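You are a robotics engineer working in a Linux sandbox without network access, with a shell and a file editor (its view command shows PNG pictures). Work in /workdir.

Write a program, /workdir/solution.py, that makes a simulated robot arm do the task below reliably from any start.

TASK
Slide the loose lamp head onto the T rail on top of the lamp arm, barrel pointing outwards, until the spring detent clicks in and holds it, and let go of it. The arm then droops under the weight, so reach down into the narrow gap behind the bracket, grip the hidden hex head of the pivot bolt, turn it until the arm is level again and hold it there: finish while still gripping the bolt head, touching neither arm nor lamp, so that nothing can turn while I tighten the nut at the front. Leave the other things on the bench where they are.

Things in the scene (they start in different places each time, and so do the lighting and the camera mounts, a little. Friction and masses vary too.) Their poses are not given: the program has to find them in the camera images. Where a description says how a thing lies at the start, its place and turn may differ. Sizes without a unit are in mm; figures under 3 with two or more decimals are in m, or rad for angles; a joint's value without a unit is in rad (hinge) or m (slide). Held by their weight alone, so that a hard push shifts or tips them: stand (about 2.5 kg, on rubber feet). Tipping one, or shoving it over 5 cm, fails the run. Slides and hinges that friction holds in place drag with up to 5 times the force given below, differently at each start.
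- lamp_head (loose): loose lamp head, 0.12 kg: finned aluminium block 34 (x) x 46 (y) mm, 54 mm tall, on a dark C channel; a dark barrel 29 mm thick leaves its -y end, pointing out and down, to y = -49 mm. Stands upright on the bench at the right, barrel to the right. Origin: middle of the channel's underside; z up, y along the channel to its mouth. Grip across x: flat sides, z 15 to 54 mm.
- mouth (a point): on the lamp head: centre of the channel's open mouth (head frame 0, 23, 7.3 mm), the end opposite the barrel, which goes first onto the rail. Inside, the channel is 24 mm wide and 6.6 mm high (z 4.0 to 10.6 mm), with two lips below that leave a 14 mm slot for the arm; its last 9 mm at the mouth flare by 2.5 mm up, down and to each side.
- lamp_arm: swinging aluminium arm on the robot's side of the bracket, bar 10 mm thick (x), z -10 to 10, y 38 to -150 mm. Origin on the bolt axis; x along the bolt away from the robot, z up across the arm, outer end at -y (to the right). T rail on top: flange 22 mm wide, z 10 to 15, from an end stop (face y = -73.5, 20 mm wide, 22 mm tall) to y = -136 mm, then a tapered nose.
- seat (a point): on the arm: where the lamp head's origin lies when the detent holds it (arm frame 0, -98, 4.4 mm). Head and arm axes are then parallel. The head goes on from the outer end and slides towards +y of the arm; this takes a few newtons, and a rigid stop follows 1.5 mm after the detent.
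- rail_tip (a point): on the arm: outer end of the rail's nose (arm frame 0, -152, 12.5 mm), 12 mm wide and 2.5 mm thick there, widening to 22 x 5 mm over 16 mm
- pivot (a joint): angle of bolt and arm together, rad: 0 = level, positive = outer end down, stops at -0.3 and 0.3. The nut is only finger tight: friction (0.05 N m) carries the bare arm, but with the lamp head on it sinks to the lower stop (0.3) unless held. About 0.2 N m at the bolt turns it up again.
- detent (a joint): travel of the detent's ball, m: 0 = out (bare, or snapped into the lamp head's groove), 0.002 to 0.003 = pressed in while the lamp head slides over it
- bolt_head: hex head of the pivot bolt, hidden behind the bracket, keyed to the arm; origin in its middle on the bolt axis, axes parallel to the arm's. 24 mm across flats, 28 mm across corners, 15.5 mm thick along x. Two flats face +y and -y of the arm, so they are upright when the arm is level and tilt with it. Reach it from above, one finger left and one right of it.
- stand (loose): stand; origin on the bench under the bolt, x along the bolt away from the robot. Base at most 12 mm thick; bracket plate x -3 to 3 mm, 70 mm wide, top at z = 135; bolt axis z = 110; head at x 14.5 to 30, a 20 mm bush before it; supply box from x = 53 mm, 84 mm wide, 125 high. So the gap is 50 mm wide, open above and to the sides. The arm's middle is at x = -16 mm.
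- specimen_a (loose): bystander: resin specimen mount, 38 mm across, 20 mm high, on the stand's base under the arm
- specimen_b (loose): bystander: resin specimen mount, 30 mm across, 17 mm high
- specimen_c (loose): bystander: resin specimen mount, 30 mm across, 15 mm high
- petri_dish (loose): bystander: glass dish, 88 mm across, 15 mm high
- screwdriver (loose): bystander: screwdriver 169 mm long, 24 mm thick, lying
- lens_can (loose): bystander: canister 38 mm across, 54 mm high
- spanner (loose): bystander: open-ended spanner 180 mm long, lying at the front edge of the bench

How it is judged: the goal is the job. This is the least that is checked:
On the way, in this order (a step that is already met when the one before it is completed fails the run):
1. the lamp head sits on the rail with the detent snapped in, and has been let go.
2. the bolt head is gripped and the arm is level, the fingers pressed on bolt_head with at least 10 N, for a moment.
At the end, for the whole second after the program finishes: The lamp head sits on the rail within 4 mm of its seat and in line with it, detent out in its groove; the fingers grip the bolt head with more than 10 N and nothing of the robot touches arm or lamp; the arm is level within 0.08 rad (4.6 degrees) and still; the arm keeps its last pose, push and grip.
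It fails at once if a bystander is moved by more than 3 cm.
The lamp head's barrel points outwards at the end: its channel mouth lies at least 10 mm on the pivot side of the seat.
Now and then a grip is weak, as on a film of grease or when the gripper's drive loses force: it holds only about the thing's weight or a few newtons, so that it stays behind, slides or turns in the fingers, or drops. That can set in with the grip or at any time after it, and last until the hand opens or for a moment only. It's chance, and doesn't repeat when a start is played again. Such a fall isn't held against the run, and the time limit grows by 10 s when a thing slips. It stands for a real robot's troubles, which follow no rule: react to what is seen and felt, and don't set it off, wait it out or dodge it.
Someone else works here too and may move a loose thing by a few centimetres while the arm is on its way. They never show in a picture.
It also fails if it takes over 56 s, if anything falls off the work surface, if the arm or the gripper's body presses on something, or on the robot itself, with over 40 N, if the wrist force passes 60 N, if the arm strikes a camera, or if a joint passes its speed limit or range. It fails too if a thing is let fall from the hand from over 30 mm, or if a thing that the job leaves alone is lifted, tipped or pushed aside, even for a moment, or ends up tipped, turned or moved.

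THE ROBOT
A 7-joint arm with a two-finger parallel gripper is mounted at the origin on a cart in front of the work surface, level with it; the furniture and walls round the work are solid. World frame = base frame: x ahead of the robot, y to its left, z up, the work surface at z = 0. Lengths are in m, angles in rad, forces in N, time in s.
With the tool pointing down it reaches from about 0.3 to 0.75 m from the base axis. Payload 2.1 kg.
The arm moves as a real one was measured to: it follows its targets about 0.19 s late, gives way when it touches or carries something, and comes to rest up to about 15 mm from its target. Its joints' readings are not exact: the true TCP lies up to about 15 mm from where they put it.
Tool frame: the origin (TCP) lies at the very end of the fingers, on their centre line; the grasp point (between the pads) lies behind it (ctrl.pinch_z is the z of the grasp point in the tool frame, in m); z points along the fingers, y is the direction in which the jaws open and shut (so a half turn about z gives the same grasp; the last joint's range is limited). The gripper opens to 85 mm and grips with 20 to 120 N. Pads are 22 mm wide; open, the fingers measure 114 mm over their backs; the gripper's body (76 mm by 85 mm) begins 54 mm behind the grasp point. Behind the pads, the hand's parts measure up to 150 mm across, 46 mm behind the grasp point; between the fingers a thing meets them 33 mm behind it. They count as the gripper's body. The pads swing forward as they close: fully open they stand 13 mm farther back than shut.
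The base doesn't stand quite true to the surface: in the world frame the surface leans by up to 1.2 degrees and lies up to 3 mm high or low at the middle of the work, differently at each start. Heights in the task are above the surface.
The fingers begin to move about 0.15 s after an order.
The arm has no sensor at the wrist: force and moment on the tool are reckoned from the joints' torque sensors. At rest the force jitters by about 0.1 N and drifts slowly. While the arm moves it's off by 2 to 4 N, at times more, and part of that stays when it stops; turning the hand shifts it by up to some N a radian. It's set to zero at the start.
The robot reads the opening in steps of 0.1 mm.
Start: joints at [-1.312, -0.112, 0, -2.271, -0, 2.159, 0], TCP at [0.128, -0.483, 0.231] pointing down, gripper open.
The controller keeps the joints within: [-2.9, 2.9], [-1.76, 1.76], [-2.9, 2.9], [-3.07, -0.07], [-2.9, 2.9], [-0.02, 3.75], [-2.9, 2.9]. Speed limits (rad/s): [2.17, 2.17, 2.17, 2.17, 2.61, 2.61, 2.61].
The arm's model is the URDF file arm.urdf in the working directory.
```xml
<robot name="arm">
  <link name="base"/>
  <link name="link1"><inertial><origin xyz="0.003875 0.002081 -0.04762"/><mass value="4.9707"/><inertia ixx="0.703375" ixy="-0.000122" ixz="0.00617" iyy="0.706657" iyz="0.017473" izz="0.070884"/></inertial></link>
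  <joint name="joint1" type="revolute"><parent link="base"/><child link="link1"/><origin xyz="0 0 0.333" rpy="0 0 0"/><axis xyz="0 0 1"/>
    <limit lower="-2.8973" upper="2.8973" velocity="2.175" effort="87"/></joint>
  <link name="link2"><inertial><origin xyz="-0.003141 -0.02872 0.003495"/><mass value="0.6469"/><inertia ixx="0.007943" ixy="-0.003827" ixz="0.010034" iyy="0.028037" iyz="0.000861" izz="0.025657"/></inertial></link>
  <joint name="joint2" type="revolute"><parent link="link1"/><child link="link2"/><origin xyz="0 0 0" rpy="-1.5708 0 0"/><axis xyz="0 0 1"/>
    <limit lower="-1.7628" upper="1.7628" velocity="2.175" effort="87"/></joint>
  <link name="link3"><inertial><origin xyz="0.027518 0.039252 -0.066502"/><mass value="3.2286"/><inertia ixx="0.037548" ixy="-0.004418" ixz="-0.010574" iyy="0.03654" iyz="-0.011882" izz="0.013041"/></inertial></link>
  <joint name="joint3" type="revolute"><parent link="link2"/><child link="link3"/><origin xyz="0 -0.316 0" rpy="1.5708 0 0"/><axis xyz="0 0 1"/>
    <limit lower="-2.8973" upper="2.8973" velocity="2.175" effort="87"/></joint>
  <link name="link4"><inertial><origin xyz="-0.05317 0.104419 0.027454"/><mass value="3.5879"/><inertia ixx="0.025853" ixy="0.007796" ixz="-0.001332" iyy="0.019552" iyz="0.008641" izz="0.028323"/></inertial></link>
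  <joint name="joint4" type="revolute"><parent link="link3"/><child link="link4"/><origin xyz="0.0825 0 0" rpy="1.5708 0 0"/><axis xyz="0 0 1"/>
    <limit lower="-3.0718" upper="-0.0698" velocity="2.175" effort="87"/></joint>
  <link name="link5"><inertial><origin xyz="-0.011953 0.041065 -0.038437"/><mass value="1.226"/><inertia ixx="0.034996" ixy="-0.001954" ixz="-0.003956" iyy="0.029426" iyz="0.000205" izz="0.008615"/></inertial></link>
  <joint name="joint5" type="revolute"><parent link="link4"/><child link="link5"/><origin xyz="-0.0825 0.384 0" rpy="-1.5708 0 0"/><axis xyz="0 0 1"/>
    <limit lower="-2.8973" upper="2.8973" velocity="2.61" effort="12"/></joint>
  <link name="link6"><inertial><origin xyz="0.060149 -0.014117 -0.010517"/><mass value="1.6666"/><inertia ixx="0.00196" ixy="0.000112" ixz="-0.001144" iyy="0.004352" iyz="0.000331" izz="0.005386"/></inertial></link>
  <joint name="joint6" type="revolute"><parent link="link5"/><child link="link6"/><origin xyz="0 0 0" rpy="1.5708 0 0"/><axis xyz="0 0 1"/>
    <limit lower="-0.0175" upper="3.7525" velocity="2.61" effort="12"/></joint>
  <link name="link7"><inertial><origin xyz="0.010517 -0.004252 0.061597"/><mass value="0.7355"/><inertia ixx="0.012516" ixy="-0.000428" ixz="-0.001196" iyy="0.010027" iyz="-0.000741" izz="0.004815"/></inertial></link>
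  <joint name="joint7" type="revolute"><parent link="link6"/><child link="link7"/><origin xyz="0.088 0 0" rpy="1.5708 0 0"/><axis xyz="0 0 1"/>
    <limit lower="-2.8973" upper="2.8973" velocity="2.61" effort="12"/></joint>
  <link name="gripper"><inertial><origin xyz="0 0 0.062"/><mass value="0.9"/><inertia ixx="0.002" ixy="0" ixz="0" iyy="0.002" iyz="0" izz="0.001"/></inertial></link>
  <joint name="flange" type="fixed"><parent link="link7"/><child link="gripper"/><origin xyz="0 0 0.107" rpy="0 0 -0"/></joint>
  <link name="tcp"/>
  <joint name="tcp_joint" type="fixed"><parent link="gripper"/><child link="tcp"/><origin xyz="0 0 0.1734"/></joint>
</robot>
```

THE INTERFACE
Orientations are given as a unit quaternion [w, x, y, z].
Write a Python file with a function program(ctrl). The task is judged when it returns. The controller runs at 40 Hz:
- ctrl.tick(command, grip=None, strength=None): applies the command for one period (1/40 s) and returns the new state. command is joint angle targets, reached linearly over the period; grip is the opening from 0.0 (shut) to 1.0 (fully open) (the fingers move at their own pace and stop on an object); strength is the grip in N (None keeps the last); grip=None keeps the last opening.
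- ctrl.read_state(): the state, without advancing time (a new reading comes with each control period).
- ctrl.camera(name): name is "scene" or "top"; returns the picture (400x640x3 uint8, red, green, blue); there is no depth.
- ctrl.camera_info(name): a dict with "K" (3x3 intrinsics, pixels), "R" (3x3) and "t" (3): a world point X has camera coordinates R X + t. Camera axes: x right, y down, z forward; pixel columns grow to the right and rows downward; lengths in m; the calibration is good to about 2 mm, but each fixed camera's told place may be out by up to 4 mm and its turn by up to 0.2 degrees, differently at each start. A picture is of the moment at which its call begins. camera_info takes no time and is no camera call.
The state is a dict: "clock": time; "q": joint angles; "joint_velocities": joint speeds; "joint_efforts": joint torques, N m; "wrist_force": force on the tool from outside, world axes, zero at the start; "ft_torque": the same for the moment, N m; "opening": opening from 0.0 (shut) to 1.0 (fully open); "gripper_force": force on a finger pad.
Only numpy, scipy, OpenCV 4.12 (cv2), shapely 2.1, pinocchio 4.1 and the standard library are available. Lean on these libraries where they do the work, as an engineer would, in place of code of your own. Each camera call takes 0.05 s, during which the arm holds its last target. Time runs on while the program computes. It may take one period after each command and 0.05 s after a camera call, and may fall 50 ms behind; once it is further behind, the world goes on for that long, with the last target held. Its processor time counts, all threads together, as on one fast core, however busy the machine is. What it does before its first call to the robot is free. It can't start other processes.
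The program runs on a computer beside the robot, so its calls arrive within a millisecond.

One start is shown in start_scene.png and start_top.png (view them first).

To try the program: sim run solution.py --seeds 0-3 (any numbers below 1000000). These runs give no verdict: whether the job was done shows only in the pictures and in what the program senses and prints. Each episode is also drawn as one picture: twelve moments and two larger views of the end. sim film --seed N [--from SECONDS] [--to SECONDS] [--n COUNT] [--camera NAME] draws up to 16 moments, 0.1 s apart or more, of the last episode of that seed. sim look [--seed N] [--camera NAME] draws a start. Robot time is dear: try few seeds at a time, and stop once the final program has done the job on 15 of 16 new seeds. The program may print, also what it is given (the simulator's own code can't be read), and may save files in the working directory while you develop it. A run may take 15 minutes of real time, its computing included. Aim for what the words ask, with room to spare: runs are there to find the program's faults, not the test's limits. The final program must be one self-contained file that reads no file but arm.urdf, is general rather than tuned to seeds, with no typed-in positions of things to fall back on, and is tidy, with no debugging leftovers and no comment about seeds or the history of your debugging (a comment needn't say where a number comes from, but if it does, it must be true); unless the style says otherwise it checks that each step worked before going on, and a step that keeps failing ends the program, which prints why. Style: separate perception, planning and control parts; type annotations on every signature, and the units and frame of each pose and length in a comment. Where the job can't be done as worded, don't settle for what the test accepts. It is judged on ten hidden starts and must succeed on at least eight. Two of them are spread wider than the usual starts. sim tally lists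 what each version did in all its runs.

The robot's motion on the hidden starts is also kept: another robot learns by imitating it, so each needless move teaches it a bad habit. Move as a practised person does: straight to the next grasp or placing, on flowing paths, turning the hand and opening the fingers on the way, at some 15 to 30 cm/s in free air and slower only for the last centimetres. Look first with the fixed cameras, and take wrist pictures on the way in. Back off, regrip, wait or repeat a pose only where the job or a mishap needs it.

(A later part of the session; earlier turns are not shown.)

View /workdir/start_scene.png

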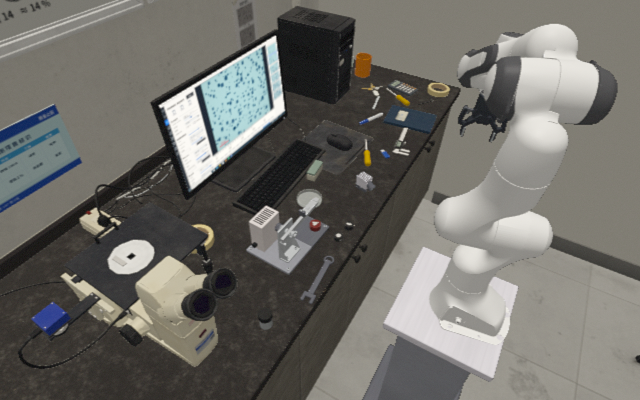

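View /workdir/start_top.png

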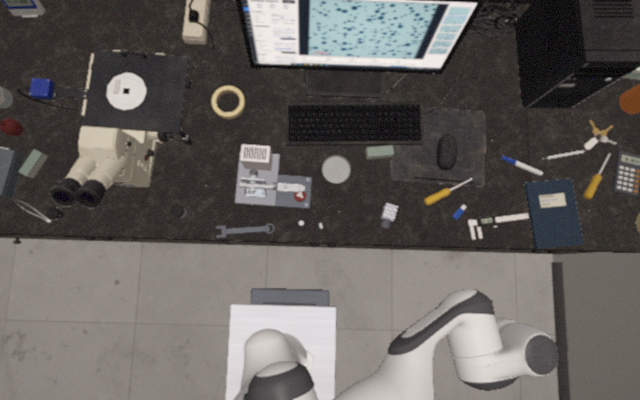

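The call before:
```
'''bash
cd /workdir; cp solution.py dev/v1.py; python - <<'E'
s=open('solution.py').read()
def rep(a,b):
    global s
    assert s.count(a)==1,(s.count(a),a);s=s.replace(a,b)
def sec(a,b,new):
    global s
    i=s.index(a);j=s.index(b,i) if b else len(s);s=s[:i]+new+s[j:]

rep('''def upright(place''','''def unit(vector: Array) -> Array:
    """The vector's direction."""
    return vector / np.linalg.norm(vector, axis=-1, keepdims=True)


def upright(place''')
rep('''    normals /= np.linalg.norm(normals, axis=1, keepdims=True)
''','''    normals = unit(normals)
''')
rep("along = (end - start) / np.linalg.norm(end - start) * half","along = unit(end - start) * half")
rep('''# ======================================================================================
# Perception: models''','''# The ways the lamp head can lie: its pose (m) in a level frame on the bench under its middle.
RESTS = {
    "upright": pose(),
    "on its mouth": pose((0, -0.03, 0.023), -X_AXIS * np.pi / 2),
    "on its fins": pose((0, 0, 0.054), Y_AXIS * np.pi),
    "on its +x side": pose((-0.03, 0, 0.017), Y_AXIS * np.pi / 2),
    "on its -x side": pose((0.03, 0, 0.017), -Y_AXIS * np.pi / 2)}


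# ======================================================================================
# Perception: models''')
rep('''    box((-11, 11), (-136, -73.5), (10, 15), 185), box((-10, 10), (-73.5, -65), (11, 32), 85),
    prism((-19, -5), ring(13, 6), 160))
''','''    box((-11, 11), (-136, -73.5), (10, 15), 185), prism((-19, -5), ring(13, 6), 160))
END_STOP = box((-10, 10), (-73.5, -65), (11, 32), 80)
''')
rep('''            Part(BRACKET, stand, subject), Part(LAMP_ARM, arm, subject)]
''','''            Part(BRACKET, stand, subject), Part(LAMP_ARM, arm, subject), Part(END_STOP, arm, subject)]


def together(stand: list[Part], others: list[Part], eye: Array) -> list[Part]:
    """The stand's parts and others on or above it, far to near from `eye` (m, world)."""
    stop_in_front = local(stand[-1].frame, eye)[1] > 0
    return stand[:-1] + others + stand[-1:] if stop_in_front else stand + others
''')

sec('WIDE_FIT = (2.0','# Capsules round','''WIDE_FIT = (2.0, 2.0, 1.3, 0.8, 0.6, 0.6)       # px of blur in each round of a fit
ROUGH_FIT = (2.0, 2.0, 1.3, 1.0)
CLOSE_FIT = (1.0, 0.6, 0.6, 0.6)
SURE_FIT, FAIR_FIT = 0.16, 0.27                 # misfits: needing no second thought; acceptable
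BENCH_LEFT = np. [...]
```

```text
0.48 -0.29
  yaw -3.0 tilt 0.72 side -1 t 1.8 2.1 cpu 0.06 [ 0.17  0.49 -0.6  -2.3  -1.37  2.77 -0.75] 0.86
  yaw -2.5 tilt 0.20 side  1 t 1.7 1.6 cpu 0.13 [-0.55  0.38  0.   -2.34 -0.3   2.89  0.66] -1.91
  yaw -2.0 tilt 0.20 side  1 t 1.7 1.1 cpu 0.08 [-0.54  0.37  0.   -2.36  0.1   2.93 -0.21] -1.91
  yaw -1.5 tilt 0.72 side -1 t 1.7 1.5 cpu 0.01 [-0.61  0.38 -0.   -2.32  1.92  2.69  0.64] 0.86
  yaw -1.0 tilt 0.72 side -1 t 1.7 0.9 cpu 0.01 [-1.32  0.53  0.6  -2.25  1.    2.64  0.86] 0.86
  yaw -0.5 tilt 0.72 side -1 t 1.7 0.9 cpu 0.02 [-0.79  0.58  0.   -1.96  0.83  2.12  0.68] 0.86
  yaw  0.0 tilt 0.72 side -1 t 1.7 0.9 cpu 0.02 [-1.26  0.85  0.6  -1.67  0.09  1.92  0.8 ] 0.86
  yaw  0.5 tilt 0.72 side -1 t 1.7 0.9 cpu 0.01 [-0.67  0.9   0.   -1.35  0.26  1.57  0.31] 0.86
  yaw  1.0 tilt 0.72 side -1 t 1.8 0.9 cpu 0.01 [-0.55  0.97  0.   -1.21  0.01  1.46  0.02] 0.86
  yaw  1.5 tilt 0.72 side -1 t 1.7 0.9 cpu 0.01 [-0.43  0.91  0.   -1.32 -0.24  1.55 -0.28] 0.86
  yaw  2.0 tilt 0.72 side -1 t 1.7 1.0 cpu 0.01 [-0.34  0.76  0.   -1.61 -0.49  1.79 -0.52] 0.86
  yaw  2.5 tilt 0.72 side -1 t 1.7 1.0 cpu 0.03 [-0.3   0.6   0.   -1.93 -0.79  2.08 -0.67] 0.86
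  yaw  3.0 tilt 0.72 side -1 t 1.7 1.5 cpu 0.03 [-0.34  0.46  0.   -2.19 -1.22  2.38 -0.73] 0.86
0.4 -0.22
  yaw -3.0 tilt 0.60 side -1 t 1.8 2.2 cpu 0.09 [ 0.22  0.26 -0.6  -2.57 -1.44  2.76 -0.68] 0.92
  yaw -2.5 tilt 0.20 side  1 t 1.6 1.5 cpu 0.12 [ 0.21  0.24 -0.6  -2.68  0.28  3.04  0.29] -1.91
  yaw -2.0 tilt 0.20 side  1 t 1.6 1.1 cpu 0.06 [-0.48  0.19  0.   -2.7   0.17  3.09 -0.21] -1.91
  yaw -1.5 tilt 0.72 side -1 t 1.8 1.7 cpu 0.01 [-1.22  0.25  0.6  -2.6   2.16  2.75  0.3 ] 0.86
  yaw -1.0 tilt 0.72 side -1 t 1.6 0.8 cpu 0.01 [-1.33  0.31  0.6  -2.54  1.31  2.6   0.58] 0.86
  yaw -0.5 tilt 0.72 side -1 t 1.6 0.8 cpu 0.01 [-1.39  0.44  0.6  -2.36  0.66  2.38  0.7 ] 0.86
  yaw  0.0 tilt 0.72 side -1 t 1.6 0.8 cpu 0.01 [-1.34  0.59  0.6  -2.12  0.22  2.1   0.67] 0.86
  yaw  0.5 tilt 0.72 side -1 t 1.6 0.8 cpu 0.01 [-1.2   0.71  0.6  -1.9  -0.07  1.84  0.52] 0.86
  yaw  1.0 tilt 0.72 side -1 t 1.6 0.8 cpu 0.01 [-1.05  0.76  0.6  -1.79 -0.31  1.68  0.29] 0.86
  yaw  1.5 tilt 0.72 side -1 t 1.6 0.8 cpu 0.01 [-0.93  0.73  0.6  -1.83 -0.54  1.66  0.04] 0.86
  yaw  2.0 tilt 0.72 side -1 t 1.6 0.8 cpu 0.01 [-0.84  0.63  0.6  -2.   -0.77  1.77 -0.2 ] 0.86
  yaw  2.5 tilt 0.72 side -1 t 1.6 1.1 cpu 0.03 [-0.22  0.41  0.   -2.27 -0.81  2.15 -0.52] 0.86
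  yaw  3.0 tilt 0.72 side -1 t 1.6 1.7 cpu 0.03 [-0.25  0.29  0.   -2.49 -1.27  2.39 -0.55] 0.86
0.55 -0.23
  yaw -3.0 tilt 0.72 side -1 t 2.0 1.7 cpu 0.06 [-0.23  0.5   0.   -2.13 -1.32  2.46 -0.8 ] 0.86
  yaw -2.5 tilt 0.48 side -1 t 2.2 2.2 cpu 0.13 [-0.44  0.45  0.   -2.22 -1.36  2.92 -1.35] 0.99
  yaw -2.0 tilt 0.20 side  1 t 2.0 1.2 cpu 0.08 [-0.4   0.44  0.   -2.24 -0.02  2.88  0.06] -1.91
  yaw -1.5 tilt 0.72 side -1 t 2.0 1.7 cpu 0.01 [-0.41  0.45 -0.   -2.21  2.08  2.78  0.66] 0.86
  yaw -1.0 tilt 0.72 side -1 t 2.0 0.7 cpu 0.01 [-1.11  0.57  0.6  -2.19  1.11  2.74  0.91] 0.86
  yaw -0.5 tilt 0.72 side -1 t 2.0 0.7 cpu 0.01 [-1.18  0.71  0.6  -1.96  0.49  2.38  1.01] 0.86
  yaw  0.0 tilt 0.72 side -1 t 2.0 0.7 cpu 0.01 [-1.1   0.9   0.6  -1.61  0.13  1.96  0.9 ] 0.86
  yaw  0.5 tilt 0.72 side -1 t 2.0 0.9 cpu 0.01 [-0.93  1.09  0.6  -1.2  -0.13  1.56  0.66] 0.86
  yaw  1.0 tilt 0.60 side -1 t 2.1 1.0 cpu 0.02 [-0.43  0.96  0.   -1.19  0.08  1.56  0.12] 0.92
  yaw  1.5 tilt 0.60 side -1 t 2.2 0.9 cpu 0.02 [-0.33  0.94 -0.   -1.23 -0.15  1.59 -0.21] 0.92
  yaw  2.0 tilt 0.72 side -1 t 2.1 1.1 cpu 0.01 [-0.22  0.92 -0.   -1.31 -0.41  1.62 -0.5 ] 0.86
  yaw  2.5 tilt 0.72 side -1 t 2.0 1.1 cpu 0.03 [-0.17  0.73  0.   -1.69 -0.68  1.94 -0.68] 0.86
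  yaw  3.0 tilt 0.72 side -1 t 2.0 1.4 cpu 0.03 [-0.18  0.57  0.   -2.01 -1.05  2.28 -0.78] 0.86
0.41 -0.38
  yaw -3.0 tilt 0.60 side -1 t 1.7 2.4 cpu 0.09 [-0.14  0.46 -0.6  -2.31 -1.51  2.98 -0.88] 0.92
  yaw -2.5 tilt 0.20 side  1 t 1.4 1.4 cpu 0.13 [-0.76  0.37  0.   -2.36 -0.16  2.93  0.33] -1.91
  yaw -2.0 tilt 0.72 side -1 t 2.6 2.3 cpu 0.05 [-0.12  0.45 -0.6  -2.36  2.32  2.66  0.74] 0.86
  yaw -1.5 tilt 0.72 side -1 t 1.4 1.2 cpu 0.01 [-0.87  0.4   0.   -2.31  1.64  2.58  0.7 ] 0.86
  yaw -1.0 tilt 0.72 side -1 t 1.4 1.2 cpu 0.01 [-0.97  0.49  0.   -2.13  1.08  2.3   0.72] 0.86
  yaw -0.5 tilt 0.72 side -1 t 1.4 1.3 cpu 0.02 [-0.99  0.64  0.   -1.85  0.69  1.99  0.63] 0.86
  yaw  0.0 tilt 0.72 side -1 t 1.4 1.2 cpu 0.02 [-0.93  0.81  0.   -1.53  0.41  1.71  0.45] 0.86
  yaw  0.5 tilt 0.72 side -1 t 1.4 1.2 cpu 0.02 [-0.83  0.93  0.   -1.28  0.16  1.51  0.2 ] 0.86
  yaw  1.0 tilt 0.72 side -1 t 1.5 1.2 cpu 0.02 [-0.7   0.95 -0.   -1.24 -0.09  1.48 -0.11] 0.86
  yaw  1.5 tilt 0.72 side -1 t 1.4 1.2 cpu 0.01 [-0.59  0.85  0.   -1.44 -0.34  1.64 -0.39] 0.86
  yaw  2.0 tilt 0.72 side -1 t 1.4 1.2 cpu 0.01 [-0.52  0.69  0.   -1.75 -0.6   1.91 -0.59] 0.86
  yaw  2.5 tilt 0.72 side -1 t 1.4 1.2 cpu 0.03 [-0.51  0.53  0.   -2.06 -0.95  2.21 -0.7 ] 0.86
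  yaw  3.0 tilt 0.72 side -1 t 1.4 1.7 cpu 0.03 [-0.01  0.5  -0.6  -2.29 -1.24  2.73 -0.79] 0.86
0.54 -0.41
  yaw -3.0 tilt 0.72 side -1 t 1.7 1.8 cpu 0.03 [-0.56  0.62  0.   -1.94 -1.46  2.61 -0.98] 0.86
  yaw -2.5 tilt 0.36 side  1 t 1.7 1.9 cpu 0.12 [-0.67  0.59  0.   -2.02 -0.47  2.94  0.7 ] -2.06
  yaw -2.0 tilt 0.72 side -1 t 2.3 2.1 cpu 0.05 [-0.03  0.71 -0.6  -1.99  2.17  2.74  1.14] 0.86
  yaw -1.5 tilt 0.72 side -1 t 1.7 1.3 cpu 0.01 [-0.72  0.61  0.   -1.95  1.53  2.65  0.97] 0.86
  yaw -1.0 tilt 0.72 side -1 t 1.7 1.3 cpu 0.01 [-0.83  0.72  0.   -1.75  1.04  2.29  0.95] 0.86
  yaw -0.5 tilt 0.72 side -1 t 1.7 1.3 cpu 0.02 [-0.87  0.92  0.   -1.35  0.7   1.88  0.84] 0.86
  yaw  0.0 tilt 0.48 side -1 t 1.7 1.3 cpu 0.04 [-0.77  0.99  0.   -1.15  0.34  1.78  0.67] 0.99
  yaw  0.5 tilt 0.36 side -1 t 1.9 1.4 cpu 0.05 [-0.7   1.    0.   -1.11  0.13  1.76  0.33] 1.08
  yaw  1.0 tilt 0.20 side -1 t 1.7 1.3 cpu 0.06 [-0.64  0.85  0.   -1.38 -0.02  2.03 -0.06] 1.23
  yaw  1.5 tilt 0.36 side -1 t 1.9 1.3 cpu 0.03 [-0.59  0.97 -0.   -1.16 -0.18  1.81 -0.44] 1.08
  yaw  2.0 tilt 0.60 side -1 t 2.2 1.3 cpu 0.03 [-0.48  1.02 -0.   -1.11 -0.47  1.72 -0.74] 0.92
  yaw  2.5 tilt 0.72 side -1 t 1.7 1.3 cpu 0.03 [-0.43  0.84  0.   -1.5  -0.8   2.01 -0.89] 0.86
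  yaw  3.0 tilt 0.72 side -1 t 1.7 1.5 cpu 0.03 [-0.49  0.67  0.   -1.84 -1.17  2.41 -0.97] 0.86
```

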